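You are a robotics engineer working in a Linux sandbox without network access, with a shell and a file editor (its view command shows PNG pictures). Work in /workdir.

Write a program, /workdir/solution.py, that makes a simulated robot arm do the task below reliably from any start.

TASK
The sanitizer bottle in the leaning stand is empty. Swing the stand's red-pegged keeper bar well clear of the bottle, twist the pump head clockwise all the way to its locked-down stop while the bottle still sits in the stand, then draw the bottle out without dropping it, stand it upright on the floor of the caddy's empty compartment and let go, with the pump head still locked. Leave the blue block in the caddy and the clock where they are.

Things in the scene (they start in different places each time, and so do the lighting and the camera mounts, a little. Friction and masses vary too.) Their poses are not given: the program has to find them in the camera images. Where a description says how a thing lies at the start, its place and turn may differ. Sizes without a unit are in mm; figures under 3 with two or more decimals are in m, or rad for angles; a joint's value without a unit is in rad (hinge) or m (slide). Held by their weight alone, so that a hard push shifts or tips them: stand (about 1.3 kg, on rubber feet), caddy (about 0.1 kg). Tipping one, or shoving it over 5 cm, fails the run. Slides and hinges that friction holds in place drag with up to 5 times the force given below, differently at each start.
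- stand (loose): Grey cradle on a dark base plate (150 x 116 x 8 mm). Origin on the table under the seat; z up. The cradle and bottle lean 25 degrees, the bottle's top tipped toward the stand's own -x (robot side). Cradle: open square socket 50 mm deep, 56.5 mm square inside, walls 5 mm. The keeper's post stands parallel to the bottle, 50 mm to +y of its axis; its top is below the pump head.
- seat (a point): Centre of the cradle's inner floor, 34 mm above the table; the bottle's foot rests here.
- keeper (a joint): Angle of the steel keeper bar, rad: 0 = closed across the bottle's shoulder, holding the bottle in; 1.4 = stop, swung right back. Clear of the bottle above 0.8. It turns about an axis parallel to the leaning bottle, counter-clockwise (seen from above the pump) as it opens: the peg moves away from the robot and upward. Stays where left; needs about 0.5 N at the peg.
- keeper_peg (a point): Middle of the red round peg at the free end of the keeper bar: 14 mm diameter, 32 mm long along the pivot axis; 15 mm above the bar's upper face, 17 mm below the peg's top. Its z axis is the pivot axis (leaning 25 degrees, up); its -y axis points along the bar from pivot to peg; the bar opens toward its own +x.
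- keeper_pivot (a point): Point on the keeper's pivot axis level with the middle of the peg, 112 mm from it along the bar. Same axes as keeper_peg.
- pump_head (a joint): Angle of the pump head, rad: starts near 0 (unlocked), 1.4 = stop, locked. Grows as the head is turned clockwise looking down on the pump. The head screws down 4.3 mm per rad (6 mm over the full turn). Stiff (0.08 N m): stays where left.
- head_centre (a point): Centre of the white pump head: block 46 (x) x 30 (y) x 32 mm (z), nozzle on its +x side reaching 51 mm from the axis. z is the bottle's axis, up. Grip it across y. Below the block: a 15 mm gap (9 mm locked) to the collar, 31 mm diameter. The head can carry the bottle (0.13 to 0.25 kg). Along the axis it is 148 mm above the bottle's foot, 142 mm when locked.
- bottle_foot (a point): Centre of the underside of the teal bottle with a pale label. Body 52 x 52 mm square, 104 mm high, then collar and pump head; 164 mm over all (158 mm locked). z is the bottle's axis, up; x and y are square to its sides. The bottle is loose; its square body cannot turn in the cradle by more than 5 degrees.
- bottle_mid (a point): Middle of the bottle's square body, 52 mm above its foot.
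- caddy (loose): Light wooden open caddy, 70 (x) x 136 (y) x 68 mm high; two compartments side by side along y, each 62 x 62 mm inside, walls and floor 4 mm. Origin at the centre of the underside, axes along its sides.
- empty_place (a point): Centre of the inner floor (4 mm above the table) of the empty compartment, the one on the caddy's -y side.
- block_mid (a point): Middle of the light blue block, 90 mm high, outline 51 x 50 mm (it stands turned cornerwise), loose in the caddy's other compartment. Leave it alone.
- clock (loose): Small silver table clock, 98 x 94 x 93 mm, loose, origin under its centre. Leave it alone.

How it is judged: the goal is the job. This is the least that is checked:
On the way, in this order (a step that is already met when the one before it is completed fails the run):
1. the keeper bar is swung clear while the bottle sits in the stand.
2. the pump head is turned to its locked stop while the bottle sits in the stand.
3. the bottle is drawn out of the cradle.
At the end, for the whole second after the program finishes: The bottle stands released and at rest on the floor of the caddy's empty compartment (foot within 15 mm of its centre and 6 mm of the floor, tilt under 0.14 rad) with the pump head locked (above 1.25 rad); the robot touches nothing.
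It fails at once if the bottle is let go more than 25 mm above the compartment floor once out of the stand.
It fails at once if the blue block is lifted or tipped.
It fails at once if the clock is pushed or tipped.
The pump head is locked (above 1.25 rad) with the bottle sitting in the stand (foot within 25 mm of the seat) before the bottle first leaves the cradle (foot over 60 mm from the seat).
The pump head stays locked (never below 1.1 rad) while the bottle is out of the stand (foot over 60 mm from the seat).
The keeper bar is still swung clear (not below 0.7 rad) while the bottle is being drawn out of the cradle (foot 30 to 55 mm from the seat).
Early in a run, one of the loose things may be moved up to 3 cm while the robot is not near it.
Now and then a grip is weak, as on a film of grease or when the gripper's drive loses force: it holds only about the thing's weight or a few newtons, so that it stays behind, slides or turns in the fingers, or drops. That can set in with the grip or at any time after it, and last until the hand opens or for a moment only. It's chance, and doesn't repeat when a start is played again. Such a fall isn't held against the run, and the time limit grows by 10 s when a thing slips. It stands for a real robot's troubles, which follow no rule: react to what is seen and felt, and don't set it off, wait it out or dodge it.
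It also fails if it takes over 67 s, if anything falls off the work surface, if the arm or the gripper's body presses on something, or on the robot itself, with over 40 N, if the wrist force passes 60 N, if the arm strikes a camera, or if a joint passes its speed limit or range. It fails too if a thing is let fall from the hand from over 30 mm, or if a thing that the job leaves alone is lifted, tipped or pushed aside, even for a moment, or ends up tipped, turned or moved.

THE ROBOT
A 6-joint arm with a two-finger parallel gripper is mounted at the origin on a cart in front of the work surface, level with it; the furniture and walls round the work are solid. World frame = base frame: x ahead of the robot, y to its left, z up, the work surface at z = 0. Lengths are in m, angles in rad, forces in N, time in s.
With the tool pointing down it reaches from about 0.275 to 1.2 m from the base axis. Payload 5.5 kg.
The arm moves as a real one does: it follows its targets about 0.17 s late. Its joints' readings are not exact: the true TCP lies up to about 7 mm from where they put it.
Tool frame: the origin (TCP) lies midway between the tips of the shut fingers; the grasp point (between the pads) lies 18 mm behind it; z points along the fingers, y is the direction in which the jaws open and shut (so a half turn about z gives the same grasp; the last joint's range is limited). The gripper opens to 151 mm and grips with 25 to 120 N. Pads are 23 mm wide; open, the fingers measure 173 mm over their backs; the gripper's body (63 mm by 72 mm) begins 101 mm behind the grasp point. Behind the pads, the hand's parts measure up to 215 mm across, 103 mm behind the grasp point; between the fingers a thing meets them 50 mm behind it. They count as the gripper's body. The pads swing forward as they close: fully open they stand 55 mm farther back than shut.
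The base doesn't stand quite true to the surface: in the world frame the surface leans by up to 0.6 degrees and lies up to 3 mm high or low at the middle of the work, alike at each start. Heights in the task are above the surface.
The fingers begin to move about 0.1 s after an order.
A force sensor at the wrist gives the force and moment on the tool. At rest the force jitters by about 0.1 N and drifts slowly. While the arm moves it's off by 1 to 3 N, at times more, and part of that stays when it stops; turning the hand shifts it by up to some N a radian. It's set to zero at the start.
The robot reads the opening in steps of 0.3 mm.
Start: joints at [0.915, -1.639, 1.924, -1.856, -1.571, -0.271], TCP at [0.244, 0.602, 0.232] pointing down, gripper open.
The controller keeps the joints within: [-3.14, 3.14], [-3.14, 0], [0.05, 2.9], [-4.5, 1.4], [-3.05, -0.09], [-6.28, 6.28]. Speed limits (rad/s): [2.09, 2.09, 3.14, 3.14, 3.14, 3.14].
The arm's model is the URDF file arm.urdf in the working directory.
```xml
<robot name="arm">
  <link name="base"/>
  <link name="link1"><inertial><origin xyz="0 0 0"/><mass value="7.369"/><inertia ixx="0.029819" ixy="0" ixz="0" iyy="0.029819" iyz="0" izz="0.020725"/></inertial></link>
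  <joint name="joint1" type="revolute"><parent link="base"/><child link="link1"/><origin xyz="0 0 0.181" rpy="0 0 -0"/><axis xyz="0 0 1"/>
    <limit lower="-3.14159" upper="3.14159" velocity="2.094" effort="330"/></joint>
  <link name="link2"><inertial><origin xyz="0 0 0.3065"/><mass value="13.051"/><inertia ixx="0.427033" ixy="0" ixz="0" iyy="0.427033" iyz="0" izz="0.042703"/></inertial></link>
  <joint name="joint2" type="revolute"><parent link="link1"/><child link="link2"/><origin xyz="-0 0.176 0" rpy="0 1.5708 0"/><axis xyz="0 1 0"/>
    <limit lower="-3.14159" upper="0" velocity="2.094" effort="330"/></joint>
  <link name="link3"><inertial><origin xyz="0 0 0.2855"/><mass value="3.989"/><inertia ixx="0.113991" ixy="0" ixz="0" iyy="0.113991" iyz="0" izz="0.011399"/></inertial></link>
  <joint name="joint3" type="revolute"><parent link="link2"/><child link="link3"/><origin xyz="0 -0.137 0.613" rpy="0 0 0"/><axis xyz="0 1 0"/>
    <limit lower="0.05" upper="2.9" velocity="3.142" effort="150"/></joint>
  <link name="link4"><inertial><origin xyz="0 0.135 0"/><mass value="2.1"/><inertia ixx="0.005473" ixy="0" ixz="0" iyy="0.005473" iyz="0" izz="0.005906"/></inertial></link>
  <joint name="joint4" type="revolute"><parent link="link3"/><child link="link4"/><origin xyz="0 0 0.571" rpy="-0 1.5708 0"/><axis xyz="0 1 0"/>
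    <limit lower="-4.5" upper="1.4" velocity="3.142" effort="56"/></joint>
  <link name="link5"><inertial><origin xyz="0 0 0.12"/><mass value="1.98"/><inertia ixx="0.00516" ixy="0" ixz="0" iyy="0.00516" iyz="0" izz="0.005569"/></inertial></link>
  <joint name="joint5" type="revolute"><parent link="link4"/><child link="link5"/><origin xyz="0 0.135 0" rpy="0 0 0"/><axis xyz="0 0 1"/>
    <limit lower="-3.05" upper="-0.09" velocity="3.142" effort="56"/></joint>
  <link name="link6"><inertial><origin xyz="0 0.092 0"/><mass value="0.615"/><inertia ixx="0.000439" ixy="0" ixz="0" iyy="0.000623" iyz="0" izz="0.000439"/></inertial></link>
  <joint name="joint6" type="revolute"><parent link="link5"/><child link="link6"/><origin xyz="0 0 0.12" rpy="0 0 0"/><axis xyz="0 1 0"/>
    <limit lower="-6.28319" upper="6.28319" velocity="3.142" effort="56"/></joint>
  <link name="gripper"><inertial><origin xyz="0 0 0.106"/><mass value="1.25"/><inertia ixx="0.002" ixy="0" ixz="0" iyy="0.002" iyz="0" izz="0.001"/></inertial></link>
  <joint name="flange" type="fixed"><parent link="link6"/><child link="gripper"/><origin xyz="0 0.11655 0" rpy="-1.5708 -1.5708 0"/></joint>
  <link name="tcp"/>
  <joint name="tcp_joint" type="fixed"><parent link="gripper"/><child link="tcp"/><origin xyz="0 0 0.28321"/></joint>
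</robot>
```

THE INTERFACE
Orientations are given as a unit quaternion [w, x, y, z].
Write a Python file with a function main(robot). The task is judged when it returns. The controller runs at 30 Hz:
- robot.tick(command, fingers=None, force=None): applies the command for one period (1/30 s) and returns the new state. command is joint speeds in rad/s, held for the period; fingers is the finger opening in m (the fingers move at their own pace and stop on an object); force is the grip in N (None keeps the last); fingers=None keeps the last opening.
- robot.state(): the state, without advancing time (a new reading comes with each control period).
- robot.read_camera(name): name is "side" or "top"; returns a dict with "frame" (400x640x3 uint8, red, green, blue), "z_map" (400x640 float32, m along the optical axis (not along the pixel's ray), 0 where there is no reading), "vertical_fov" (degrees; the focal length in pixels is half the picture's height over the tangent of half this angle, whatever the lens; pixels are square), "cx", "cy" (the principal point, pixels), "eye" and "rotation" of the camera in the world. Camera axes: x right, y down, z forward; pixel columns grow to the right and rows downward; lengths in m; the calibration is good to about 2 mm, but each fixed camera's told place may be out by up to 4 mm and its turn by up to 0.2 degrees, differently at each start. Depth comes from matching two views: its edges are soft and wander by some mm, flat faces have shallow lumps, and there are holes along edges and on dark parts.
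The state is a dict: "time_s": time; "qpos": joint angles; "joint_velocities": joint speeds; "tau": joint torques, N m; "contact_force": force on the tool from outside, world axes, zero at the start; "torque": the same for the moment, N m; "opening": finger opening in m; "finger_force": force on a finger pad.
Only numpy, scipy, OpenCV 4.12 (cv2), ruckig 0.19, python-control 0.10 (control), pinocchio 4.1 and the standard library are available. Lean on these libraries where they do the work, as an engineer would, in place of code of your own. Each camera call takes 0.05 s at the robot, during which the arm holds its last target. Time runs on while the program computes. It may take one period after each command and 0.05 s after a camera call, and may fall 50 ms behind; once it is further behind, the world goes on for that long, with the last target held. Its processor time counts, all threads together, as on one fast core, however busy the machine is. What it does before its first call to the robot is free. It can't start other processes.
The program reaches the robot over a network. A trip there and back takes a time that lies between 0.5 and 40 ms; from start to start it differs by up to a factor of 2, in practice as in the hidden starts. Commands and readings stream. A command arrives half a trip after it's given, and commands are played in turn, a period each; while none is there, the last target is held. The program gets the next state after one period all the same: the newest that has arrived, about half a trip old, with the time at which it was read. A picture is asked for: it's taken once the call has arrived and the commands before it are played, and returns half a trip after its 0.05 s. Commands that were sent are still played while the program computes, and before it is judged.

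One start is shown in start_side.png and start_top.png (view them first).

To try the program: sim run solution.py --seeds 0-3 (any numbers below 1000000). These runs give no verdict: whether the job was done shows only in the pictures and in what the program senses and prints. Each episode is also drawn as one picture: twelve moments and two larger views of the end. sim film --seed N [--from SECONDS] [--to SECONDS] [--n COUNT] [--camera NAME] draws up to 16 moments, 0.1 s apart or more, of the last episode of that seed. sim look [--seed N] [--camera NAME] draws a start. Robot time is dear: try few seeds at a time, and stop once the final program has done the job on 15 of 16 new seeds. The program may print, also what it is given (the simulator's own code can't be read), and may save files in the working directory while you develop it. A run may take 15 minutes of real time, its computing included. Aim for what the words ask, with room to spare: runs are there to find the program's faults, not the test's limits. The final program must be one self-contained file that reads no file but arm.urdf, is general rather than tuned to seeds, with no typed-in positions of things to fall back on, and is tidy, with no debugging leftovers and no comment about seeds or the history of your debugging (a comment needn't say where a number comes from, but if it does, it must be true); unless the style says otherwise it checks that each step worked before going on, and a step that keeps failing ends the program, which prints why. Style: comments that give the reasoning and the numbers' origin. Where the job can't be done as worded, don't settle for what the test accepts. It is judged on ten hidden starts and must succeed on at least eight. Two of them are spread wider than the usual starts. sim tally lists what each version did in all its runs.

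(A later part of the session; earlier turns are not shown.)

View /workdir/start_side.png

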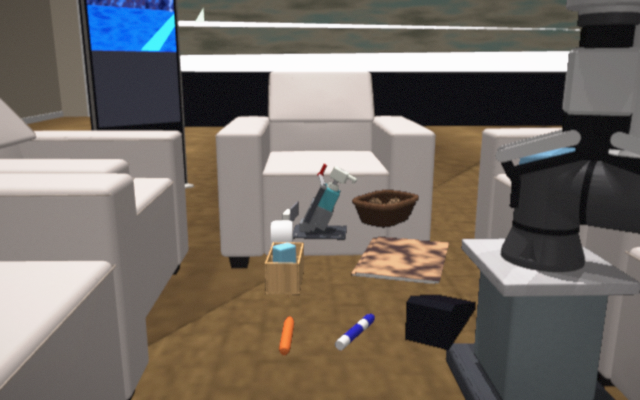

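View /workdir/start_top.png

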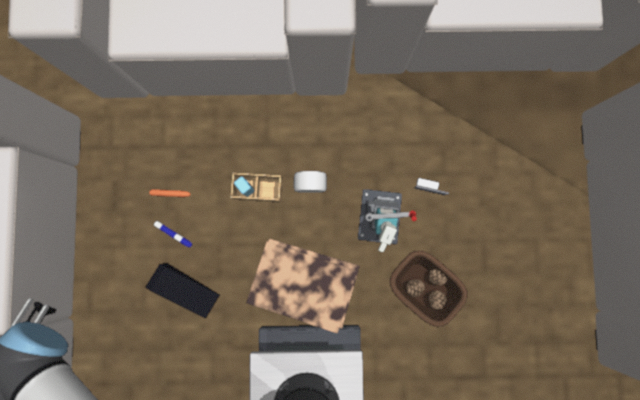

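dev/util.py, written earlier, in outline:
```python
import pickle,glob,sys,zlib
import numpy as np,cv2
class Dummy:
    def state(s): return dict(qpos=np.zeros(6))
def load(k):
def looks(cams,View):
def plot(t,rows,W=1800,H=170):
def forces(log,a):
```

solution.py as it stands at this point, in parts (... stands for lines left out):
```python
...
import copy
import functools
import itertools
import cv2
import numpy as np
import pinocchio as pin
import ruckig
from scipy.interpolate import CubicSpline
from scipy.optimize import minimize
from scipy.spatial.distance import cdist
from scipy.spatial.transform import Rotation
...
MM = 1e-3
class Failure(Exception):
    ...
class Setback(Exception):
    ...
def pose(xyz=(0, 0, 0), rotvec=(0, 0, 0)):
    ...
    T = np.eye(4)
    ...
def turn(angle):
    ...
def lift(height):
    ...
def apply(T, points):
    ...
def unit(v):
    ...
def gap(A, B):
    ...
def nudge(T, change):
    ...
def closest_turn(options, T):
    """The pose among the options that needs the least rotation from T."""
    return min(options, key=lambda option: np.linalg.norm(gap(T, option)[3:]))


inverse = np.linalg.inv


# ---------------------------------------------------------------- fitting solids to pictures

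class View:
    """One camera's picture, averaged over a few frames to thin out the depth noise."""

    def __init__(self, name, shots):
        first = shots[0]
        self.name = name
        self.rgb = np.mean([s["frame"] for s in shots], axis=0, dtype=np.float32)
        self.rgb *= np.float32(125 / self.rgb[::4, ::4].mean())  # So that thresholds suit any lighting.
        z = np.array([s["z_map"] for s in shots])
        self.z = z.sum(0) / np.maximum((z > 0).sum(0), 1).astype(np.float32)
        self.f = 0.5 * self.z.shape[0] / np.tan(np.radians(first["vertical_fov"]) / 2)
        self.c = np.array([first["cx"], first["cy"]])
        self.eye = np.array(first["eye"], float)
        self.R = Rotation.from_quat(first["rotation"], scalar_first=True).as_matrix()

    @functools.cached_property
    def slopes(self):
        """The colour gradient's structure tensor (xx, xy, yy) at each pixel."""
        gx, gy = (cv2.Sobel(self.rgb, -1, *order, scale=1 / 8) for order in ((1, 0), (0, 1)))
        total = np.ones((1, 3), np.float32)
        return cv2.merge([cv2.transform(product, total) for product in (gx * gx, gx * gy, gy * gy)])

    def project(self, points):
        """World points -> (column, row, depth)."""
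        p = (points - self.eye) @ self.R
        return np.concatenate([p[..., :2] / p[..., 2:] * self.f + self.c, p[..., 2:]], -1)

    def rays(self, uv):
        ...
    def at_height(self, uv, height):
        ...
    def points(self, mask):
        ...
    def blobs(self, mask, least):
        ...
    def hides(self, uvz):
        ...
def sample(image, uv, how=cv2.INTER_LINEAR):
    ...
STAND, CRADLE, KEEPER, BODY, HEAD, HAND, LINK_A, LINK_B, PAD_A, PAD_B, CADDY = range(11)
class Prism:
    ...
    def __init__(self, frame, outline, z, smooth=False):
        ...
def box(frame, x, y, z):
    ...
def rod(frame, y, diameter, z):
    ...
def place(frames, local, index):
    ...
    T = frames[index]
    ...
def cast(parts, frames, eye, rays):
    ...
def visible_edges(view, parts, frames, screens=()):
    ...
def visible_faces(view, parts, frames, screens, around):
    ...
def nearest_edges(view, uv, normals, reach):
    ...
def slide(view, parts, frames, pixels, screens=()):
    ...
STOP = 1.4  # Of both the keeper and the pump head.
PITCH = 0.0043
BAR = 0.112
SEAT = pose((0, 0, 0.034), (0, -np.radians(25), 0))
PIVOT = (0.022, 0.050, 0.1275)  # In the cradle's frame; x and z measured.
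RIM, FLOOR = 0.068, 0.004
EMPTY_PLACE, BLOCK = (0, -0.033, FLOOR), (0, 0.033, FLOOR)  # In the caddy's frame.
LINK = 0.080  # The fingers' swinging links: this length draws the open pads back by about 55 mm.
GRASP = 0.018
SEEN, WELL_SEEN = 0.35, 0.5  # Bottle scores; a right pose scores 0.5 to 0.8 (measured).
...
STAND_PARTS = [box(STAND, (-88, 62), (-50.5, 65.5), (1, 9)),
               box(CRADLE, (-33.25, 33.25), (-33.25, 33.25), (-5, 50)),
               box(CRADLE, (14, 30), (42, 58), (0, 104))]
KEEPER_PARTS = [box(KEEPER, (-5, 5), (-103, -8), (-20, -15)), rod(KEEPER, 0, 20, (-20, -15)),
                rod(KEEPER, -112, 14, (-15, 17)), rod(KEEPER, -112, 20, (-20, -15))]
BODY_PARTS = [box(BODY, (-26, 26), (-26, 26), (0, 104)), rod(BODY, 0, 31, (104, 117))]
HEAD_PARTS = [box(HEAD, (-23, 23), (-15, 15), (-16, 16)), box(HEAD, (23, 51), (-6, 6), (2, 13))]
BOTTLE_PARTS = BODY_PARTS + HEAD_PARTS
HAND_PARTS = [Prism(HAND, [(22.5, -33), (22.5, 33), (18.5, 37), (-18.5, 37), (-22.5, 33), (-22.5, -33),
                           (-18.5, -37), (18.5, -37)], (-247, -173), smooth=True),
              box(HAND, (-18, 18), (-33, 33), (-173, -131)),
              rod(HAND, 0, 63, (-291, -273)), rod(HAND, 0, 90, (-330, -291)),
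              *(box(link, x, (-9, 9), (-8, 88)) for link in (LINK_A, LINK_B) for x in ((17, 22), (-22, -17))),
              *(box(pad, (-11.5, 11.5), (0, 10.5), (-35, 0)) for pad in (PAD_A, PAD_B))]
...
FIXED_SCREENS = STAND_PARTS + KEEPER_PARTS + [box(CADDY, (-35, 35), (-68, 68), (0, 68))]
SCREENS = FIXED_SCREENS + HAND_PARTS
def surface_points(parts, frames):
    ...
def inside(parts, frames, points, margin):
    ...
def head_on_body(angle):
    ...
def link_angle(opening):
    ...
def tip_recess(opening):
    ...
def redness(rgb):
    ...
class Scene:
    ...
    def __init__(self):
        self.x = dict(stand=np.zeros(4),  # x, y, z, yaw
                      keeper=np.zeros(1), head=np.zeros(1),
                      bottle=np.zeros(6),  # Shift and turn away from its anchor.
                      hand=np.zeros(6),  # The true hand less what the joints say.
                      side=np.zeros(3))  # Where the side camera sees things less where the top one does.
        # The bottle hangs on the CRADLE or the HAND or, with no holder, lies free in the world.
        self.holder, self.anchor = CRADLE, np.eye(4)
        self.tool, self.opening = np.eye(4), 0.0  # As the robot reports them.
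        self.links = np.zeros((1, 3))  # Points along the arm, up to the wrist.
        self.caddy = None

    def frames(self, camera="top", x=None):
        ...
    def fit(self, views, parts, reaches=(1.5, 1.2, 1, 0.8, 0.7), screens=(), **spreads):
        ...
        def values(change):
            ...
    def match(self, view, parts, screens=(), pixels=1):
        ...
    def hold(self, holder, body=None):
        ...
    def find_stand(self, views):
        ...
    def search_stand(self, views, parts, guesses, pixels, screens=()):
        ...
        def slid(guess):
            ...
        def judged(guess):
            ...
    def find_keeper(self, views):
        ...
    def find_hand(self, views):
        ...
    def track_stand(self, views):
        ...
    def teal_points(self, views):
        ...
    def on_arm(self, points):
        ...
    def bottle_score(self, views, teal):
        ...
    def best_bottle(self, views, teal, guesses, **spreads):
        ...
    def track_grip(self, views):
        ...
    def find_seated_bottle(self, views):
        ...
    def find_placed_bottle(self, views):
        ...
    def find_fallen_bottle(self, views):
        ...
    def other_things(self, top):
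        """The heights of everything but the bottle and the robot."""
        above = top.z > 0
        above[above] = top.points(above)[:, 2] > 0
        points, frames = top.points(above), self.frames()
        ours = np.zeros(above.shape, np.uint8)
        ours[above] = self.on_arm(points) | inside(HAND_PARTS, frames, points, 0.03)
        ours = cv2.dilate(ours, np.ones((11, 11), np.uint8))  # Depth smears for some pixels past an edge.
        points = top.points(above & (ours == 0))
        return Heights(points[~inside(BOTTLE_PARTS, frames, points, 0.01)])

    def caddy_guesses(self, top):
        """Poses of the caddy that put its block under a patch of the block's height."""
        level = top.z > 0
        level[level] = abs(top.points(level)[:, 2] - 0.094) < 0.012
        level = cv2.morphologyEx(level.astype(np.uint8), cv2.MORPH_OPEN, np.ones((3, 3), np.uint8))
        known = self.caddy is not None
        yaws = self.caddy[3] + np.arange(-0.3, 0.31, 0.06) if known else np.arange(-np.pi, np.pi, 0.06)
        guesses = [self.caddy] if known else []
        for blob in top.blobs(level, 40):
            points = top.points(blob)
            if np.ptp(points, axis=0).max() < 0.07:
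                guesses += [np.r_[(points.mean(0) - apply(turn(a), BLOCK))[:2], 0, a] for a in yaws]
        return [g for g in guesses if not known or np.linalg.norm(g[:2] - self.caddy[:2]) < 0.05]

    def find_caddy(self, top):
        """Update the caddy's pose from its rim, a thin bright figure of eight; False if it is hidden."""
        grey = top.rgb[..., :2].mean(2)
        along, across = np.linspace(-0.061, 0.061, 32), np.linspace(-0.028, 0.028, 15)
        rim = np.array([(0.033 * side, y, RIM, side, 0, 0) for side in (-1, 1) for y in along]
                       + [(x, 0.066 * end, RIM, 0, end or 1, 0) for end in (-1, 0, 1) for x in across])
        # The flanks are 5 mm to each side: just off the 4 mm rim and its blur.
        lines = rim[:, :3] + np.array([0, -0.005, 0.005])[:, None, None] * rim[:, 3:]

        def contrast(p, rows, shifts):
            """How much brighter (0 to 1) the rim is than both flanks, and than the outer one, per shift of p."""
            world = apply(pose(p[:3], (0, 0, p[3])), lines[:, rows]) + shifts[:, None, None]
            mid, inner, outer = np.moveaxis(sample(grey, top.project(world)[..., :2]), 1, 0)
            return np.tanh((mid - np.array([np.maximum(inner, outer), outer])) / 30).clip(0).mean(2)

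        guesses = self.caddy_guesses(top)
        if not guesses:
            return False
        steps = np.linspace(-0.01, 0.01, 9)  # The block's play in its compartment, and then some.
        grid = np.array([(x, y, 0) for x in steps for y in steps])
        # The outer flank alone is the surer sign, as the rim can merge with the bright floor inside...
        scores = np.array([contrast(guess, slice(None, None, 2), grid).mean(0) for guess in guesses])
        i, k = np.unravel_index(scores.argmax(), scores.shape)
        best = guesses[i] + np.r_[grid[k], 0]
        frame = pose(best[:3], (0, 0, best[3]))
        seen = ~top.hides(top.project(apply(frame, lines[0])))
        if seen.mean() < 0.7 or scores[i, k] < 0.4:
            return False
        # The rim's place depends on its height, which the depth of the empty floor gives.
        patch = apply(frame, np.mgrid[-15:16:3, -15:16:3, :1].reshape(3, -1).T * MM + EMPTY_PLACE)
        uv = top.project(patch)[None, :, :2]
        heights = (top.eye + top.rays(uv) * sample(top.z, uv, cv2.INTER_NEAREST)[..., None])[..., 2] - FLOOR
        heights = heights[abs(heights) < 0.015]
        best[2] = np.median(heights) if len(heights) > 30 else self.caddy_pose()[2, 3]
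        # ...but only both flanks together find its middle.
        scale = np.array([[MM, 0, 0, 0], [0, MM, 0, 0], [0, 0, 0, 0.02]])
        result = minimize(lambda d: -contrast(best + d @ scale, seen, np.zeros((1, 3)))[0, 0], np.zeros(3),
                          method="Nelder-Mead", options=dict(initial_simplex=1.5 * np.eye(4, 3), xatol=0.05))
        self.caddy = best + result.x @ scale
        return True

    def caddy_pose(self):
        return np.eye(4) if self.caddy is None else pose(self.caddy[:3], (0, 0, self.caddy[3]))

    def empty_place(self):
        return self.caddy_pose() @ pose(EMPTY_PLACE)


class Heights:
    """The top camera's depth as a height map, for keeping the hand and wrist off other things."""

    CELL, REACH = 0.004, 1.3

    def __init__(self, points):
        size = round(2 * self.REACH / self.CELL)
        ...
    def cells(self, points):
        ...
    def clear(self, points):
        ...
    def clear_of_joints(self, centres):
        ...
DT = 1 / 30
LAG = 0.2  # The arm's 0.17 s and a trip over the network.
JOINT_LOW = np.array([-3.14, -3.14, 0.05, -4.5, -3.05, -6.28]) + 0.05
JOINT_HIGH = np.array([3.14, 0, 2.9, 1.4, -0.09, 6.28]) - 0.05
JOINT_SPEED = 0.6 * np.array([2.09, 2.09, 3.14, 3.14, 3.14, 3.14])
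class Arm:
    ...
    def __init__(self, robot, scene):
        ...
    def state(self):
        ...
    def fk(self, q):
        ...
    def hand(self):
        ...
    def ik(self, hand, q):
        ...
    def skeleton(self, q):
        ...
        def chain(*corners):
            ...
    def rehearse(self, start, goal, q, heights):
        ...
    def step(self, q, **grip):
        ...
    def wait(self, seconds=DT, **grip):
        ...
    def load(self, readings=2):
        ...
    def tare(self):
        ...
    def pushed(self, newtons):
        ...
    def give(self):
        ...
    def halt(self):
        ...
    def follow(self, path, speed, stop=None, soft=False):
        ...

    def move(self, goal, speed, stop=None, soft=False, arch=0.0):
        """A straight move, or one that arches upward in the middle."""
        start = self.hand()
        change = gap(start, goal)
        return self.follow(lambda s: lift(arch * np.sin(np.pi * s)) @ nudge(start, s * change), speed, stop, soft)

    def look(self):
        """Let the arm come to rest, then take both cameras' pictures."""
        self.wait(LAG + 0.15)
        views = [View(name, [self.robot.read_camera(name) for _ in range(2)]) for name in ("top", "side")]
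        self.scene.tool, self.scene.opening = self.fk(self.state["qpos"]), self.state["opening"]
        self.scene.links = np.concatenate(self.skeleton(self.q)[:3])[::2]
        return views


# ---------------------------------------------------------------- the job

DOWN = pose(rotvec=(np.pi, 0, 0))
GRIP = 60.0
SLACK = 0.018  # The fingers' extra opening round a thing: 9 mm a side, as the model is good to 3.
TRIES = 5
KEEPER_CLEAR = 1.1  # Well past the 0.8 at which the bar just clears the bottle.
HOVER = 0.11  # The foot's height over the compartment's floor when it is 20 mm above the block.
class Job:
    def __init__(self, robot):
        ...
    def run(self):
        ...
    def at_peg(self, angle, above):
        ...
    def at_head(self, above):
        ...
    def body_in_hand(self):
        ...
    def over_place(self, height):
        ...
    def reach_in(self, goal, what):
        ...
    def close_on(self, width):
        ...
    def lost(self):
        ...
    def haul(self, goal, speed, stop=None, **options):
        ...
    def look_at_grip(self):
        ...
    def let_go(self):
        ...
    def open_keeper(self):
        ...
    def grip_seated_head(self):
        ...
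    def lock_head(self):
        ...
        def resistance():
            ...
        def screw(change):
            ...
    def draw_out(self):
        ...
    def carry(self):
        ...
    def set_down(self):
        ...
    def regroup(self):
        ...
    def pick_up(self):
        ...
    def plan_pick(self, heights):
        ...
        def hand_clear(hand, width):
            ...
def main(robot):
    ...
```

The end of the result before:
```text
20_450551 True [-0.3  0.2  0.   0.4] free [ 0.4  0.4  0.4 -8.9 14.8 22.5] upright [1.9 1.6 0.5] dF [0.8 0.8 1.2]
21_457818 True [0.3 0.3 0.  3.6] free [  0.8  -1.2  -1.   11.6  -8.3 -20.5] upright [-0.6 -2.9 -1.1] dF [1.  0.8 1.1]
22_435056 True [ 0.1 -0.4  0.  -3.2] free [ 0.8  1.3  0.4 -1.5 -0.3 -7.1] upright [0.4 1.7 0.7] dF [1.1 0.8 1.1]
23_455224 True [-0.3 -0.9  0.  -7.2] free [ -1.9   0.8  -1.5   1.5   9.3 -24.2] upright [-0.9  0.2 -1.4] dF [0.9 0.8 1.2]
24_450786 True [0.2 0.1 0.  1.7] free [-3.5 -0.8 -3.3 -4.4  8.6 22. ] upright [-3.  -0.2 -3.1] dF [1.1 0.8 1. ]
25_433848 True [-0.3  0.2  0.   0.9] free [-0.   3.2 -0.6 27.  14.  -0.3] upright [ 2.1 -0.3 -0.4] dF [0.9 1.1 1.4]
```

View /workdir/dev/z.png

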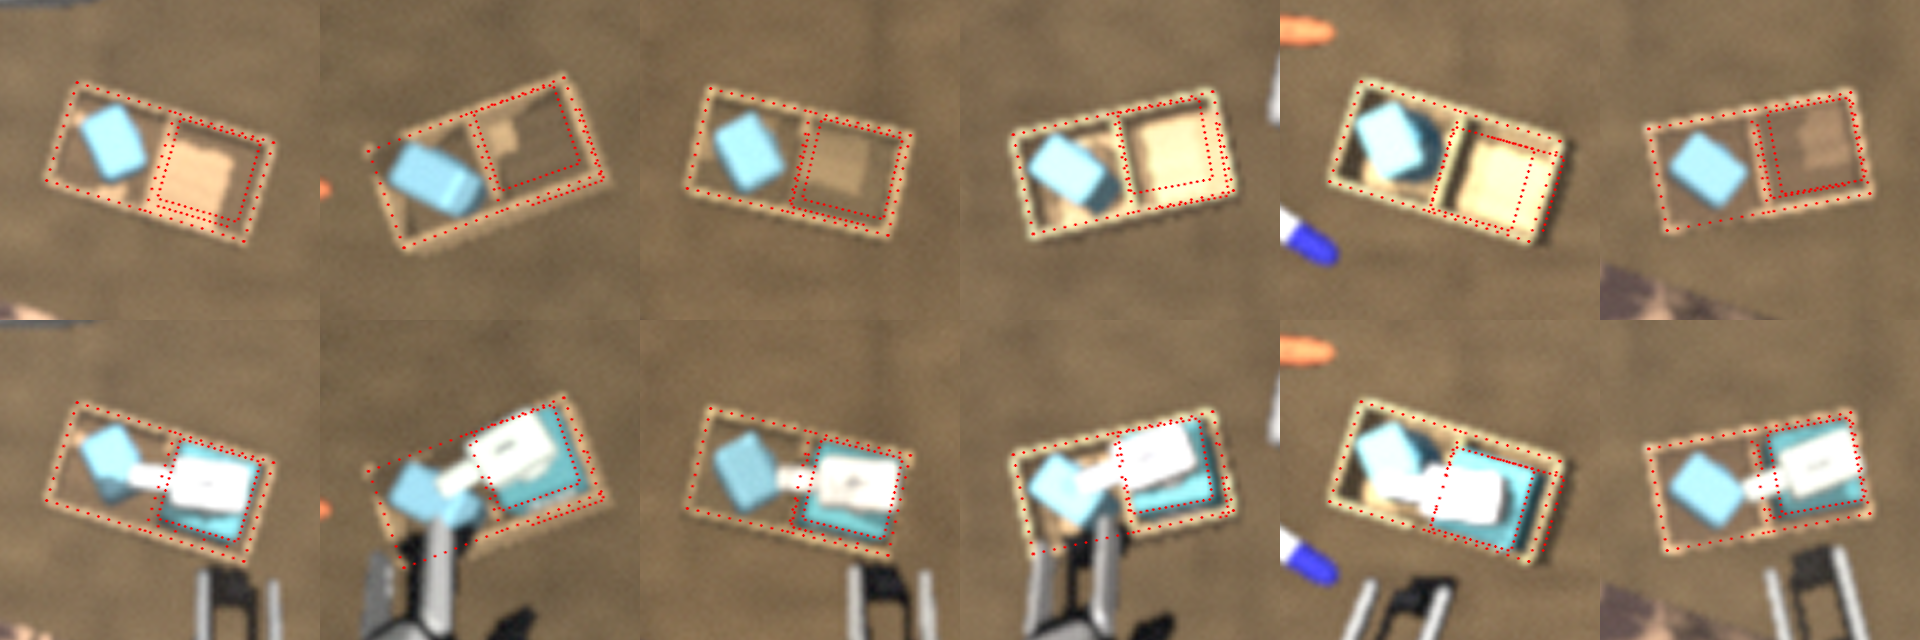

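```bash
cd /workdir; sed 's/^        if seen.mean() < 0.7 or.*/        print("caddy %.2f (%.2f) %.2f"%(scores[i,k],max([0]+[s.max() for g,s in zip(guesses,scores) if np.linalg.norm(g[:2]-best[:2])>.025]),seen.mean()),end=" | ")\n&/; s/^        score, self.x\["stand"\] = max.*/&; print("stand %.2f"%score,end=" | ")/' solution.py > dev/s2.py; cat > dev/t13.py <<'E'
from s2 import *
from util import *
import os
done=set()
for f in sorted(glob.glob('data/r*'),key=os.path.getmtime)[::-1]:
    k=f[6:-4]
    if k[-6:] in done: continue
    done.add(k[-6:]);L=looks(load(k)[1],View);sc=Scene();a=Arm(Dummy(),sc);print(k,end=' ')
    sc.find_stand(L[0][0]);sc.find_caddy(L[0][0][0])
    for j in (1,2):
        V,s=L[j];sc.tool=a.fk(s['qpos']);sc.opening=s['opening']
        if j==1: sc.find_hand(V)
        else: sc.x['keeper'][0]=1.31
        sc.track_stand(V)
    sc.find_caddy(V[0]);sc.find_caddy(L[5][0][0]);print()
E
OMP_NUM_THREADS=1 python dev/t13.py
```

```text
25_433848 stand 0.61 | caddy 0.85 (0.45) 1.00 | stand 0.58 | stand 0.59 | caddy 0.83 (0.00) 1.00 | caddy 0.77 (0.00) 0.94 | 
24_450786 stand 0.69 | caddy 0.74 (0.51) 1.00 | stand 0.68 | stand 0.70 | caddy 0.79 (0.00) 1.00 | caddy 0.79 (0.00) 1.00 | 
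23_455224 stand 0.64 | caddy 0.75 (0.50) 1.00 | stand 0.64 | stand 0.65 | caddy 0.81 (0.00) 1.00 | caddy 0.74 (0.00) 0.85 | 
22_435056 stand 0.58 | caddy 0.81 (0.41) 1.00 | stand 0.60 | stand 0.63 | caddy 0.84 (0.00) 1.00 | caddy 0.68 (0.00) 0.93 | 
21_457818 stand 0.55 | caddy 0.70 (0.38) 1.00 | stand 0.61 | stand 0.63 | caddy 0.36 (0.00) 1.00 | caddy 0.54 (0.00) 0.80 | 
20_450551 stand 0.62 | caddy 0.73 (0.34) 1.00 | stand 0.64 | stand 0.65 | caddy 0.78 (0.00) 1.00 | caddy 0.72 (0.00) 0.99 | 
19_426724 stand 0.64 | caddy 0.67 (0.37) 1.00 | stand 0.61 | stand 0.66 | caddy 0.74 (0.00) 1.00 | caddy 0.74 (0.00) 1.00 | 
18_427876 stand 0.63 | caddy 0.71 (0.44) 1.00 | stand 0.65 | stand 0.66 | caddy 0.74 (0.00) 1.00 | caddy 0.74 (0.00) 1.00 | 
17_424184 stand 0.63 | caddy 0.73 (0.48) 1.00 | stand 0.64 | stand 0.67 | caddy 0.78 (0.00) 1.00 | caddy 0.64 (0.00) 0.79 | 
16_436822 stand 0.64 | caddy 0.84 (0.44) 1.00 | stand 0.65 | stand 0.66 | caddy 0.86 (0.00) 1.00 | caddy 0.86 (0.00) 1.00 | 
15_453889 stand 0.64 | caddy 0.66 (0.34) 1.00 | stand 0.64 | stand 0.67 | caddy 0.70 (0.00) 1.00 | caddy 0.70 (0.00) 1.00 | 
14_453923 stand 0.64 | caddy 0.74 (0.46) 1.00 | stand 0.67 | stand 0.70 | caddy 0.74 (0.00) 1.00 | caddy 0.74 (0.00) 1.00 | 
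12_436536 stand 0.64 | caddy 0.70 (0.39) 1.00 | stand 0.66 | stand 0.70 | caddy 0.77 (0.00) 1.00 | caddy 0.75 (0.00) 1.00 | 
3_452126 stand 0.62 | caddy 0.77 (0.46) 1.00 | stand 0.61 | stand 0.64 | caddy 0.79 (0.00) 1.00 | caddy 0.34 (0.00) 0.46 | 
3_452273 stand 0.63 | caddy 0.69 (0.45) 1.00 | stand 0.64 | stand 0.67 | caddy 0.72 (0.00) 1.00 | caddy 0.08 (0.00) 0.12 | 
2_449895 stand 0.62 | caddy 0.75 (0.37) 1.00 | stand 0.62 | stand 0.63 | caddy 0.79 (0.00) 1.00 | caddy 0.26 (0.00) 0.28 |
```

```bash
cd /workdir; sed -i 's/scores\[i, k\] < 0.4/scores[i, k] < 0.3/' solution.py; cat > dev/t14.py <<'E'
import sys;sys.path.insert(0,'.')
import solution as lib
from solution import *
from util import *
L=looks(load('21_457818')[1],View);sc=Scene();ims=[]
for j in (0,1,2,3,5,7):
    print(sc.find_caddy(L[j][0][0]),(sc.caddy*1000).round(1));ims.append(draw(lib,L[j][0][0],sc,BOTTLE_PARTS[:1],sc.caddy[:3]+(0,0,.08),36,320,True))
cv2.imwrite('dev/z.png',np.hstack(ims))
E
python dev/t14.py; sed -n '/^# -* the job/,$p' solution.py
```

View /workdir/dev/z.png

```text
True [612.1 212.4   4.1 342.6]
False [612.1 212.4   4.1 342.6]
True [612.7 213.4   5.2 319.2]
True [612.7 213.7   4.9 320.8]
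True [612.3 212.2   4.3 336.1]
True [612.4 212.7   4.3 346.6]
# ---------------------------------------------------------------- the job

DOWN = pose(rotvec=(np.pi, 0, 0))
GRIP = 60.0
SLACK = 0.018  # The fingers' extra opening round a thing: 9 mm a side, as the model is good to 3.
TRIES = 5
KEEPER_CLEAR = 1.1  # Well past the 0.8 at which the bar just clears the bottle.
HOVER = 0.11  # The foot's height over the compartment's floor when it is 20 mm above the block.


class Job:
    def __init__(self, robot):
        self.scene = Scene()
        self.arm = Arm(robot, self.scene)
        self.home = self.arm.hand()
        self.drag = 0.4  # The head's friction, N m: the worst case until it has been felt.
        self.width = 0.0  # The opening at which the fingers closed on the bottle.
        self.seated = None  # The hand's pose at which the bottle is seated, until it has left the cradle.
        self.planned = None  # The hand's pose over the compartment, if one was chosen with the grip.
        self.drawn = False  # Whether the bottle may have left the cradle.
        self.deadline = 67.0

    def run(self):
        arm, scene = self.arm, self.scene
        views = arm.look()
        scene.find_stand(views)
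        if not scene.find_caddy(views[0]):
            raise Failure("the caddy is not to be seen")
        for attempt in range(TRIES):
            try:
                if attempt and self.regroup():
                    break
                if scene.holder == CRADLE:
                    if scene.x["keeper"][0] < KEEPER_CLEAR:
                        self.open_keeper()
                    self.grip_seated_head()
                    self.lock_head()
                    self.draw_out()
                elif scene.holder is None:
                    self.pick_up()
                self.carry()
                self.set_down()
                if scene.find_placed_bottle(self.let_go()):
                    break
                raise Setback("the bottle does not stand in the compartment")
            except Setback as why:
                print(f"Setback: {why}")
        else:
            raise Failure(f"{TRIES} tries have not done the job")
        if scene.x["head"][0] < 1.25:
            raise Failure("the bottle is in the caddy, but its head does not look locked")
        print("Done: the bottle stands in the caddy with its head locked.")

    # ---- poses of the hand

    def at_peg(self, angle, above):
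        """Astride the peg, jaws along its travel, fingertips just below the peg's middle."""
        peg = self.scene.frames()[CRADLE] @ pose(PIVOT, (0, 0, angle)) @ pose((0, -BAR, above - 0.005))
        return closest_turn([peg @ turn(a) @ DOWN for a in (np.pi / 2, -np.pi / 2)], self.arm.hand())

    def at_head(self, above):
        """On the head's axis, jaws across it, pads over its height but short of the collar."""
        head = self.scene.frames()[HEAD] @ lift(above - GRASP + 0.002)
        return closest_turn([head @ turn(a) @ DOWN for a in (0, np.pi)], self.arm.hand())

    def body_in_hand(self):
        frames = self.scene.frames()
        return inverse(frames[HAND]) @ frames[BODY]

    def over_place(self, height):
        """Holding the bottle upright and square to the compartment, this high above its floor."""
        spot, grip = self.scene.empty_place() @ lift(height), inverse(self.body_in_hand())
        near = self.arm.hand() if self.planned is None else self.planned
        return closest_turn([spot @ turn(k * np.pi / 2) @ grip for k in range(4)], near)

    # ---- gripping

    def reach_in(self, goal, what):
        """The last few cm to a thing, slow enough to stop gently if the fingers land on it."""
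        self.arm.tare()
        if not self.arm.move(goal, 0.035, self.arm.pushed(4)):
            raise Setback(f"the fingers bumped into something on their way to the {what}")

    def close_on(self, width):
        """Grip the bottle where it is this wide."""
        arm, scene = self.arm, self.scene
        arm.wait(LAG + 0.15)
        arm.tare()
        arm.wait(0.6, fingers=0.0, force=GRIP)
        self.width = arm.state["opening"]
        if abs(self.width - width) > 0.005:
            raise Setback(f"the fingers closed to {self.width / MM:.0f} mm, not {width / MM:.0f}")
        if arm.state["finger_force"] < GRIP / 2:
            raise Setback("the grip is weak")
        scene.tool = arm.fk(arm.q)
        scene.hold(HAND)

    def lost(self):
        return self.arm.state["opening"] < self.width - 0.008

    def haul(self, goal, speed, stop=None, **options):
        """Move with the bottle in hand; returns False if stop() cut the move short."""
        done = self.arm.move(goal, speed, lambda: self.lost() or bool(stop and stop()), **options)
        if self.lost():
            raise Setback("the bottle slipped out of the fingers")
        return done

    def look_at_grip(self):
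        views = self.arm.look()
        if self.lost():
            raise Setback("the bottle slipped out of the fingers")
        if self.scene.track_grip(views) < SEEN:
            raise Setback("the bottle in the hand cannot be made out")
        return views

    def let_go(self):
        """Open, back away to where the hand hides nothing from the top camera, and look."""
        arm = self.arm
        arm.wait(0.4, fingers=max(self.width, 0.03) + SLACK)
        self.scene.hold(None)
        self.seated = self.planned = None
        arm.move(arm.hand() @ lift(-0.06), 0.15)
        aside = np.array([-0.08, 0, 0.03, 0, -0.4, 0]) if arm.hand()[2, 2] < -np.cos(0.25) else np.eye(6)[2] * 0.03
        arm.move(nudge(arm.hand(), aside), 0.25)
        return arm.look()

    # ---- the steps

    def open_keeper(self):
        """Swing the bar with the peg caged loosely between the fingers, so that nothing binds."""
        arm, scene = self.arm, self.scene
        arm.wait(fingers=0.04, force=25)
        arm.move(self.at_peg(scene.x["keeper"][0], 0.12), 0.5, arch=0.06)
        views = arm.look()
        scene.find_hand(views)
        scene.track_stand(views)
        start, pivot = scene.x["keeper"][0], scene.frames()[KEEPER]
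        astride = self.at_peg(start, 0)
        arm.move(astride @ lift(-0.032), 0.15)
        self.reach_in(astride, "peg")
        arm.wait(0.2, fingers=0.026)
        # The peg trails by its 6 mm of play, 0.05 rad, so it ends just short of its stop.
        # It drags with up to 2.5 N, plus rubbing on the pad; much more would push the stand.
        arm.follow(lambda s: pivot @ turn(s * (STOP - 0.03 - start)) @ inverse(pivot) @ astride, 0.08, arm.pushed(7))
        scene.x["keeper"][0] = STOP - 0.09  # To be checked by the next look.
        arm.wait(0.3, fingers=0.04)
        arm.move(arm.hand() @ lift(-0.06), 0.15)

    def grip_seated_head(self):
        arm, scene = self.arm, self.scene
        arm.wait(fingers=0.06)
        arm.move(self.at_head(0.06), 0.25)
        views = arm.look()
        scene.track_stand(views)
        scene.find_caddy(views[0])
        if scene.x["keeper"][0] < KEEPER_CLEAR:
            raise Setback(f"the keeper is open by only {scene.x['keeper'][0]:.2f} rad")
        arm.move(self.at_head(0.04), 0.1)
        self.reach_in(self.at_head(0), "pump head")
        self.close_on(0.030)
        # The pads have centred the head and squared it up.
        scene.anchor = closest_turn([lift(-GRASP + 0.002) @ turn(a) @ DOWN for a in (0, np.pi)], scene.anchor)
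        self.seated = arm.hand()

    def lock_head(self):
        """Screw the head down until its stop is felt, yielding sideways so as not to tip the stand."""
        arm, scene = self.arm, self.scene
        start, frames = arm.hand(), scene.frames()
        # The turn is counted from the cradle, so it includes the body's 0.09 rad of play in it.
        first = scene.x["head"][0] - pin.log3(frames[CRADLE][:3, :3].T @ frames[BODY][:3, :3])[2]
        angle, speed, yielded, felt = first, 0.0, np.zeros(3), []

        def resistance():
            return -arm.load()[3:] @ start[:3, 2]

        def screw(change):
            nonlocal angle, yielded
            angle, yielded = angle + change, yielded + arm.give()
            down = PITCH * (min(angle, STOP) - min(first, STOP))
            arm.step(arm.ik(pose(yielded) @ start @ pose((0, 0, down), (0, 0, angle - first)), arm.q))
            self.seated = arm.hand()

        while resistance() < self.drag + 0.15:
            if abs(arm.state["opening"] - self.width) > 0.003:
                raise Setback("the head is turning in the fingers")
            if angle > STOP + 0.3:
                raise Setback("the head's stop was not felt")
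            # Slow near the stop: the arm runs on for its lag, here 0.03 rad.
            speed = min(speed + 3 * DT, np.clip(3 * (STOP + 0.05 - angle), 0.15, 0.9))
            screw(speed * DT)
            if first + 0.3 < angle < STOP - 0.1:
                felt.append(resistance())
            elif len(felt) > 5:
                self.drag = np.percentile(felt, 80)
        reached = angle
        # Turning back 0.12 rad only centres the body in its play: the head's friction holds it locked.
        for _ in range(10):
            screw(-0.012)
        if reached < STOP:
            raise Setback(f"the head stuck at {reached:.2f} rad")
        scene.x["head"][0] = STOP
        scene.fit(arm.look(), STAND_PARTS + KEEPER_PARTS + BOTTLE_PARTS + HAND_PARTS, hand=0.002, side=MM,
                  stand=(0.003, 0.003, MM, 0.05), keeper=0.05, bottle=(0.002, 0.3 * MM, 0.002, 0.005, 0.03, 0.01))
        frames = scene.frames()
        # Had the stand turned instead of the head, a locked bottle would not be square in the cradle.
        if pin.log3(frames[CRADLE][:3, :3].T @ frames[BODY][:3, :3])[2] > 0.08:
            raise Setback("the head has not turned all the way")
        if scene.x["keeper"][0] < KEEPER_CLEAR:
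            raise Setback("the keeper has swung back")

    def draw_out(self):
        """Draw the bottle along the 50 mm deep cradle's axis, checking half way that it comes along."""
        arm, scene = self.arm, self.scene
        axis = scene.frames()[CRADLE][:3, 2]
        before = self.body_in_hand()
        if not self.haul(pose(0.025 * axis) @ arm.hand(), 0.05, arm.pushed(12), soft=True):
            raise Setback("the bottle is jammed in the cradle")
        self.look_at_grip()
        if (self.body_in_hand() - before)[2, 3] > 0.005 or arm.state["finger_force"] < GRIP / 2:
            raise Setback("the bottle is sliding in the fingers")
        self.seated, self.drawn = None, True
        if not self.haul(pose(0.075 * axis) @ arm.hand(), 0.07, arm.pushed(12), soft=True):
            raise Setback("the bottle caught on the stand")

    def carry(self):
        """Bring the bottle next to the compartment, to where both cameras see it and the caddy."""
        arm, scene = self.arm, self.scene
        grip, goal = self.body_in_hand(), self.over_place(HOVER + 0.02)
        if goal[2, 2] < -np.cos(0.4):  # An upright hand hides everything from above, so lean it back.
            goal = nudge(goal @ grip, np.array([-0.06, 0, 0, 0, -0.4, 0])) @ inverse(grip)
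        # As low as is safe: over the block and the clock, and over the stand where the way crosses it.
        way = np.linspace((arm.hand() @ grip)[:3, 3], (goal @ grip)[:3, 3], 30)
        stand = surface_points(STAND_PARTS + KEEPER_PARTS, scene.frames())
        crossed = stand[cdist(stand[:, :2], way[:, :2]).min(1) < 0.055, 2]
        height = max(way[0, 2], way[-1, 2], crossed.max(initial=0) + 0.035)
        self.haul(lift(height - way[0, 2]) @ arm.hand(), 0.2)
        self.haul(lift(height - way[-1, 2]) @ goal, 0.25)
        scene.find_caddy(self.look_at_grip()[0])

    def set_down(self):
        """Line the bottle up over the compartment and lower it until the floor is felt."""
        arm, scene = self.arm, self.scene
        for _ in range(3):
            self.haul(self.over_place(HOVER), 0.15)
            self.look_at_grip()
            error = gap(arm.hand() @ self.body_in_hand(), self.over_place(HOVER) @ self.body_in_hand())
            if np.linalg.norm(error[:3]) < 0.006 and np.linalg.norm(error[3:]) < 0.05:
                break
        arm.tare()
        # A touch peaks at about 1 N per mm/s (measured), so the rim and the floor are met slowly.
        rim = RIM - FLOOR
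        for height, speed in ((rim + 0.008, 0.05), (rim - 0.006, 0.015), (0.007, 0.03), (-0.008, 0.01)):
            free = self.haul(self.over_place(height), speed, lambda: arm.load()[2] > (2 if speed < 0.02 else 3))
            if not free:
                break
        foot = inverse(scene.empty_place()) @ arm.hand() @ self.body_in_hand()
        if free or foot[2, 3] > 0.006:
            # The bottle may be on the rim, or on the floor after sliding in the fingers.
            self.look_at_grip()
            foot = inverse(scene.empty_place()) @ scene.frames()[BODY]
            if abs(foot[2, 3]) > 0.006:
                raise Setback(f"the bottle stopped {foot[2, 3] / MM:.0f} mm above the compartment's floor")
        arm.wait(LAG)

    # ---- after a setback

    def regroup(self):
        """Get into a safe state and find out where the bottle is; returns True if it is in its place."""
        arm, scene = self.arm, self.scene
        if scene.holder == HAND and self.lost():
            self.deadline = 77.0
        elif scene.holder == HAND and self.seated is None:
            # Out of the stand it must not be let go: lift it clear for another try.
            foot = (arm.hand() @ self.body_in_hand())[2, 3]
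            self.haul(lift(max(HOVER - foot, 0)) @ arm.hand(), 0.06)
            return False
        elif scene.holder == HAND:
            arm.tare()
            arm.move(self.seated, 0.02, lambda: arm.load()[2] > 3)
        views = self.let_go()
        scene.find_caddy(views[0])
        if self.drawn and scene.find_placed_bottle(views):
            return True
        if arm.state["time_s"] > self.deadline - 14:  # The least that drawing and placing take.
            raise Failure("there is no time left for another try")
        if self.drawn and not scene.find_seated_bottle(views):
            scene.hold(None)
            return False
        scene.hold(CRADLE, scene.frames()[CRADLE])
        scene.track_stand(views)
        if not scene.find_seated_bottle(views):
            raise Setback("the bottle in the stand cannot be made out")
        return False

    def pick_up(self):
        """Fetch a bottle that has come to rest somewhere other than the cradle or its place."""
        arm, scene = self.arm, self.scene
        # From its start pose the arm hides none of the work surface.
        arm.move(lift(max(0.3 - arm.hand()[2, 3], 0)) @ arm.hand(), 0.3)
        arm.move(lift(0.08) @ self.home, 0.6)
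        views = arm.look()
        scene.find_caddy(views[0])
        if not scene.find_fallen_bottle(views):
            raise Setback("the bottle is not to be seen")
        grasp, width, raised, self.planned = self.plan_pick(scene.other_things(views[0]))
        arm.wait(fingers=width + SLACK)
        arm.move(lift(0.1) @ grasp @ lift(-0.06), 0.6)
        arm.move(grasp @ lift(-0.06), 0.2)
        scene.find_hand(arm.look())
        self.reach_in(grasp, "bottle")
        self.close_on(width)
        self.haul(raised, 0.15)

    def plan_pick(self, heights):
        """A grip that is clear both where the bottle is and in the caddy.

        Returns the hand's pose, the width gripped, and the poses after lifting and over the compartment.
        """
        arm, scene = self.arm, self.scene
        frames = scene.frames()
        # The head along its axis suits a standing bottle. A lying one is taken by the top 30 mm of its
        # body, which stay above the rim, with the hand leaning towards the head.
        options = [(frames[HEAD] @ lift(-GRASP + 0.002) @ DOWN, 0.030)]
        options += [(frames[BODY] @ lift(0.088) @ turn(k * np.pi / 2) @ pose(rotvec=(0, lean, 0))
                     @ lift(-depth) @ DOWN, 0.052)
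                    for depth in (0.014, 0.005) for lean in (1.0, 1.2, 0.8, 1.35) for k in range(4)]
        ghost = copy.copy(scene)
        ghost.x = {**scene.x, "hand": np.zeros(6)}

        def hand_clear(hand, width):
            ghost.tool, ghost.opening = hand, width + SLACK
            return heights.clear(surface_points(HAND_PARTS, ghost.frames()))

        start = arm.hand()
        for option, width in options:
            plans = []
            for grasp in (option, option @ turn(np.pi)):
                if grasp[2, 2] > -0.55 or not all(hand_clear(grasp @ lift(-d), width) for d in (0, 0.02, 0.05)):
                    continue
                above = lift(0.1) @ grasp @ lift(-0.06)
                raised = lift(0.2 - frames[BODY][2, 3]) @ grasp  # High enough to turn it upright.
                q = arm.q
                for a, b in itertools.pairwise((start, above, grasp, raised)):
                    q = None if q is None else arm.rehearse(a, b, q, heights)
                if q is None:
                    continue
                for k in range(4):
                    final = scene.empty_place() @ turn(k * np.pi / 2) @ inverse(frames[BODY]) @ grasp
                    over = arm.rehearse(raised, lift(0.2) @ final, q, heights) if hand_clear(final, width) else None
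                    if over is not None and arm.rehearse(lift(0.2) @ final, final, over, heights) is not None:
                        plans.append((np.abs(q - arm.q).max() + np.abs(over - q).max(), grasp, raised, final))
            if plans:
                _, grasp, raised, final = min(plans, key=lambda plan: plan[0])
                return grasp, width, raised, final
        raise Failure("the bottle lies where it cannot be picked up without touching something else")


def main(robot):
    try:
        Job(robot).run()
    except Failure as why:
        print(f"Gave up: {why}")
```

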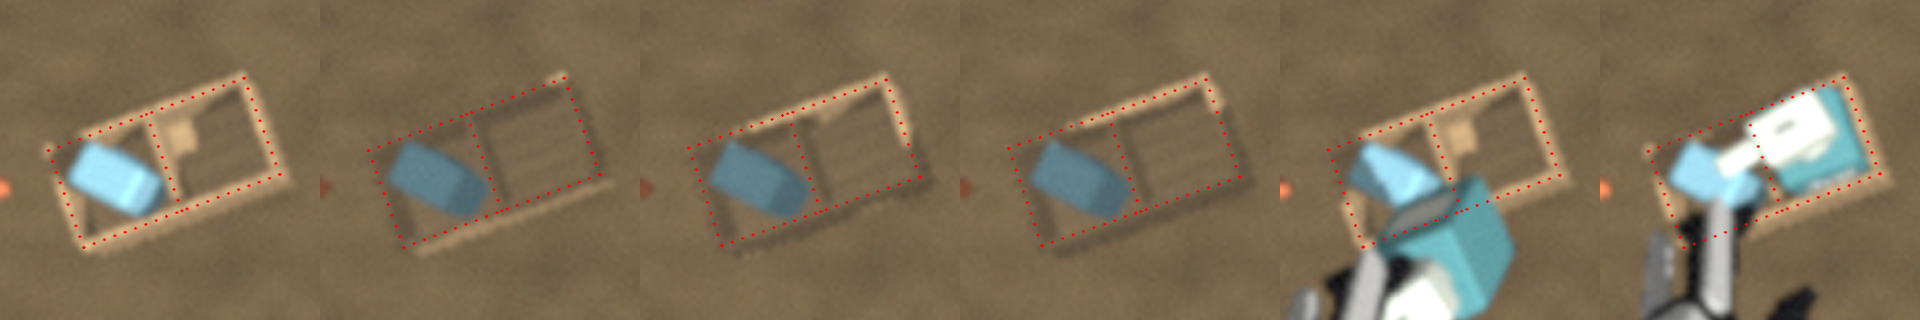

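```bash
cd /workdir; python - <<'E'
s=open('solution.py').read()
def rep(a,b,n=1):
    global s
    assert a in s,a
    s=s.replace(a,b)
a=s.index("    def caddy_guesses(");b=s.index("    def caddy_pose(")
s=s[:a]+'''    def caddy_guesses(self, top):
        """Poses of the caddy that put its block under a patch of the block's height."""
        level = (abs(top.heights - 0.094) < 0.012).astype(np.uint8)
        level = cv2.morphologyEx(level, cv2.MORPH_OPEN, np.ones((3, 3), np.uint8))
        known = self.caddy is not None
        yaws = self.caddy[3] + np.arange(-0.3, 0.31, 0.06) if known else np.arange(-np.pi, np.pi, 0.06)
        guesses = []
        for blob in top.blobs(level, 40):
            points = top.points(blob)
            if np.ptp(points, axis=0).max() < 0.07:
                guesses += [np.r_[(points.mean(0) - apply(turn(a), BLOCK))[:2], 0, a] for a in yaws]
        if known:  # It may have been moved by 3 cm.
            return [self.caddy] + [g for g in guesses if np.linalg.norm(g[:2] - self.caddy[:2]) < 0.05]
        return [g for g in guesses if self.caddy_level(top, g) is not None]

    @staticmethod
    def caddy_level(top, guess):
        """The height of the caddy's underside, from the depth of its empty floor; None if no floor is there."""
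        patch = np.mgrid[-15:16:3, -15:16:3, :1].reshape(3, -1).T * MM + EMPTY_PLACE
        uv = top.project(apply(pose(guess[:3], (0, 0, guess[3])), patch))[None, :, :2]
        heights = sample(top.heights, uv, cv2.INTER_NEAREST) - FLOOR
        level = abs(heights) < 0.015
        return np.median(heights[level]) if level.mean() > 0.5 else None

    def find_caddy(self, top):
        """Update the caddy's pose from its rim, a thin bright figure of eight, if that can be seen."""
        grey = top.rgb[..., :2].mean(2)
        raised = (abs(top.heights - 0.05) < 0.03).astype(np.float32)  # Soft depth reads the thin rim low.
        along, across = np.linspace(-0.061, 0.061, 32), np.linspace(-0.028, 0.028, 15)
        rim = np.array([(0.033 * side, y, RIM, side, 0, 0) for side in (-1, 1) for y in along]
                       + [(x, 0.066 * end, RIM, 0, end or 1, 0) for end in (-1, 0, 1) for x in across])
        # The flanks are 5 mm to each side: just off the 4 mm rim and its blur.
        lines = rim[:, :3] + np.array([0, -0.005, 0.005])[:, None, None] * rim[:, 3:]

        def signs(p, rows, shifts):
            """Per shift of pose p, 0 to 1: is the rim brighter than both flanks, than the outer one, and raised?"""
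            uv = top.project(apply(pose(p[:3], (0, 0, p[3])), lines[:, rows]) + shifts[:, None, None])[..., :2]
            mid, inner, outer = np.moveaxis(sample(grey, uv), 1, 0)
            brighter = np.tanh((mid - np.array([np.maximum(inner, outer), outer])) / 30).clip(0)
            return np.r_[brighter, [sample(raised, uv[:, 0])]].mean(2)

        guesses = self.caddy_guesses(top)
        if not guesses:
            return
        steps = np.linspace(-0.01, 0.01, 9)  # The block's play in its compartment, and then some.
        grid = np.array([(x, y, 0) for x in steps for y in steps])
        # The search takes all three signs, as the rim can merge with the bright floor or lie in shadow.
        scores = np.array([signs(guess, slice(None, None, 2), grid).mean(0) for guess in guesses])
        i, k = np.unravel_index(scores.argmax(), scores.shape)
        best, score = guesses[i] + np.r_[grid[k], 0], scores[i, k]
        seen = ~top.hides(top.project(apply(pose(best[:3], (0, 0, best[3])), lines[0])))
        if seen.mean() < 0.7 or score < 0.45:
            return
        # The rim's place depends on its height, and only the first sign finds its middle.
        best[2] = self.caddy_level(top, best) or self.caddy_pose()[2, 3]
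        scale = np.array([[MM, 0, 0, 0], [0, MM, 0, 0], [0, 0, 0, 0.02]])
        result = minimize(lambda d: -signs(best + d @ scale, seen, np.zeros((1, 3)))[0, 0], np.zeros(3),
                          method="Nelder-Mead", options=dict(initial_simplex=1.5 * np.eye(4, 3), xatol=0.05))
        best += result.x @ scale
        # The arm's shadow can dull the rim, so the clearest sighting stands until the caddy moves.
        if score > self.caddy_score or (abs(best - self.caddy) > (0.003, 0.003, np.inf, 0.06)).any():
            self.caddy, self.caddy_score = best, score

'''+s[b:]
rep("        self.caddy = None\n","        self.caddy, self.caddy_score = None, 0.0  # x, y, z, yaw, and how clearly it was seen.\n")
rep('''    def project(self, points):''','''    @functools.cached_property
    def heights(self):
        """Each pixel's height in the world; -1 where there is no reading."""
        heights = np.full(self.z.shape, -1, np.float32)
        heights[self.z > 0] = self.points(self.z > 0)[:, 2]
        return heights

    def project(self, points):''')
rep('''        above = top.z > 0
        above[above] = top.points(above)[:, 2] > 0
''','''        above = top.heights > 0
''')
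rep('''        views = arm.look()
        scene.find_stand(views)
        if not scene.find_caddy(views[0]):
            raise Failure("the caddy is not to be seen")
''','''        scene.find_stand(self.look())
''')
rep('''        arm, scene = self.arm, self.scene
        scene.find_stand(''','''        scene = self.scene
        scene.find_stand(''')
j=s.index("class Job:");head,job=s[:j],s[j:]
job=job.replace("self.arm.look()","self.look()").replace("arm.look()","self.look()").replace("        scene.find_caddy(views[0])\n","").replace("        scene.find_caddy(self.look_at_grip()[0])\n","        self.look_at_grip()\n")
s=head+job
rep('''    # ---- poses of the hand
''','''    def look(self):
        """Take pictures. Each one is also a chance to see the caddy, which may be shadowed or moved."""
        views = self.arm.look()
        self.scene.find_caddy(views[0])
        return views

    # ---- poses of the hand
''')
rep('''        views = self.look()
        scene.track_stand(views)
        if scene.x''','''        scene.track_stand(self.look())
        if scene.x''')
rep('''        axis = scene.frames()[CRADLE][:3, 2]
''','''        if scene.caddy is None:
            raise Failure("the caddy is not to be seen")
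        axis = scene.frames()[CRADLE][:3, 2]
''')
rep('''        self.seated, self.drawn = None, True
''','''        self.drawn = True
''')
rep('''            raise Setback("the bottle caught on the stand")
''','''            raise Setback("the bottle caught on the stand")
        self.seated = None
''')
rep('''        return self.arm.state["opening"] < self.width - 0.008
''','''        """Whether the fingers have closed past the bottle, or have felt nothing for a quarter second."""
        return (self.arm.state["opening"] < self.width - 0.008
                or max(state["finger_force"] for state in self.arm.states) < 0.1)
''')
rep("fingers=max(self.width, 0.03) + SLACK)",'fingers=min(max(self.width, arm.state["opening"], 0.03) + SLACK, 0.075))')
rep('''            raise Setback("the bottle in the hand cannot be made out")
        return views
''','''            raise Setback("the bottle in the hand cannot be made out")
''')
rep("9 mm a side, as the model is good to 3.","9 mm a side, well over the fit's error.")
rep('"""Open, back away to where the hand hides nothing from the top camera, and look."""','"""Open, back away and lean back so that the top camera sees past the hand, and look."""')
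rep("# From its start pose the arm hides none of the work surface.","# At its start pose the arm is out of both cameras' way.")
open('solution.py','w').write(s)
E
sed 's/^        if seen.mean() < 0.7 or.*/        print("%.2f(%.2f)"%(score,max([0]+[s.max() for g,s in zip(guesses,scores) if np.linalg.norm(g[:2]-best[:2])>.025])),end="")\n&/' solution.py > dev/s2.py; cat > dev/t13.py <<'E'
from s2 import *
from util import *
import os,time
done=set()
for f in sorted(glob.glob('data/r*'),key=os.path.getmtime)[::-1]:
    k=f[6:-4]
    if k[-6:] in done: continue
    done.add(k[-6:]);L=looks(load(k)[1],View);print(k,end=' ')
    for j in range(6):
        sc=Scene();t=time.process_time();sc.find_caddy(L[j][0][0])
        if j==0:c=sc.caddy;t0=time.process_time()-t
        print(' -' if sc.caddy is None else ' %.1f'%(abs(sc.caddy-c)[:2].max()*1000),end=' | ')
    print(round(t0,2))
E
OMP_NUM_THREADS=1 python dev/t13.py; python -m pyflakes solution.py 2>&1 | head
```

```text
25_433848 0.63(0.25) 0.0 | 0.58(0.09) 0.3 | 0.56(0.24) 0.2 | 0.59(0.24) 0.1 | 0.62(0.23) 0.1 | 0.57(0.00) 0.2 | 0.13
24_450786 0.61(0.24) 0.0 | 0.58(0.23) 0.1 | 0.60(0.24) 0.4 | 0.59(0.23) 0.1 | 0.58(0.24) 0.3 | 0.58(0.24) 0.2 | 0.1
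23_455224 0.66(0.25) 0.0 | 0.66(0.00) 0.1 | 0.66(0.32) 0.1 | 0.67(0.34) 0.1 | 0.66(0.33) 0.2 | 0.57(0.34) 0.2 | 0.07
22_435056 0.70(0.00) 0.0 | 0.70(0.00) 0.0 | 0.70(0.00) 0.1 | 0.70(0.00) 0.2 | 0.68(0.00) 0.1 | 0.55(0.22) 0.4 | 0.05
21_457818 0.71(0.25) 0.0 | 0.37(0.22) - | 0.48(0.16) 1.0 | 0.45(0.23) 1.2 | 0.44(0.24) - | 0.51(0.24) 0.2 | 0.14
20_450551 0.59(0.00) 0.0 | 0.62(0.24) 0.2 | 0.63(0.00) 0.1 | 0.64(0.00) 0.1 | 0.64(0.25) 0.1 | 0.56(0.30) 0.2 | 0.06
19_426724 0.61(0.26) 0.0 | 0.62(0.17) 0.3 | 0.64(0.00) 0.1 | 0.60(0.00) 0.3 | 0.63(0.22) 0.3 | 0.62(0.21) 0.3 | 0.09
18_427876 0.61(0.20) 0.0 | 0.64(0.22) 0.0 | 0.60(0.19) 0.1 | 0.65(0.20) 0.1 | 0.64(0.21) 0.3 | 0.62(0.30) 0.1 | 0.07
17_424184 0.66(0.27) 0.0 | 0.67(0.27) 0.1 | 0.68(0.26) 0.2 | 0.64(0.27) 0.3 | 0.69(0.27) 0.1 | 0.51(0.28) 0.7 | 0.07
16_436822 0.75(0.00) 0.0 | 0.68(0.00) 0.0 | 0.74(0.00) 0.1 | 0.71(0.00) 0.2 | 0.69(0.26) 0.0 | 0.72(0.25) 0.0 | 0.05
15_453889 0.56(0.21) 0.0 | 0.57(0.20) 0.0 | 0.59(0.31) 0.1 | 0.56(0.29) 0.3 | 0.58(0.25) 0.1 | 0.56(0.27) 0.2 | 0.07
14_453923 0.62(0.22) 0.0 | 0.64(0.22) 0.2 | 0.62(0.25) 0.1 | 0.64(0.26) 0.1 | 0.65(0.25) 0.1 | 0.64(0.00) 0.2 | 0.09
12_436536 0.64(0.32) 0.0 | 0.62(0.35) 0.2 | 0.64(0.34) 0.1 | 0.67(0.35) 0.2 | 0.66(0.33) 0.3 | 0.63(0.33) 2.9 | 0.12
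3_452126 0.68(0.25) 0.0 | 0.66(0.20) 0.1 | 0.72(0.22) 0.2 | 0.70(0.18) 0.1 | 0.67(0.18) 0.2 | 0.18(0.17) - | 0.11
3_452273 0.62(0.25) 0.0 | 0.63(0.26) 0.2 | 0.62(0.26) 0.1 | 0.64(0.27) 0.2 | 0.56(0.26) 0.2 | 0.27(0.00) - | 0.08
2_449895 0.69(0.21) 0.0 | 0.69(0.22) 0.1 | 0.69(0.21) 0.2 | 0.69(0.21) 0.1 | 0.62(0.21) 0.1 | 0.22(0.21) - | 0.11
```

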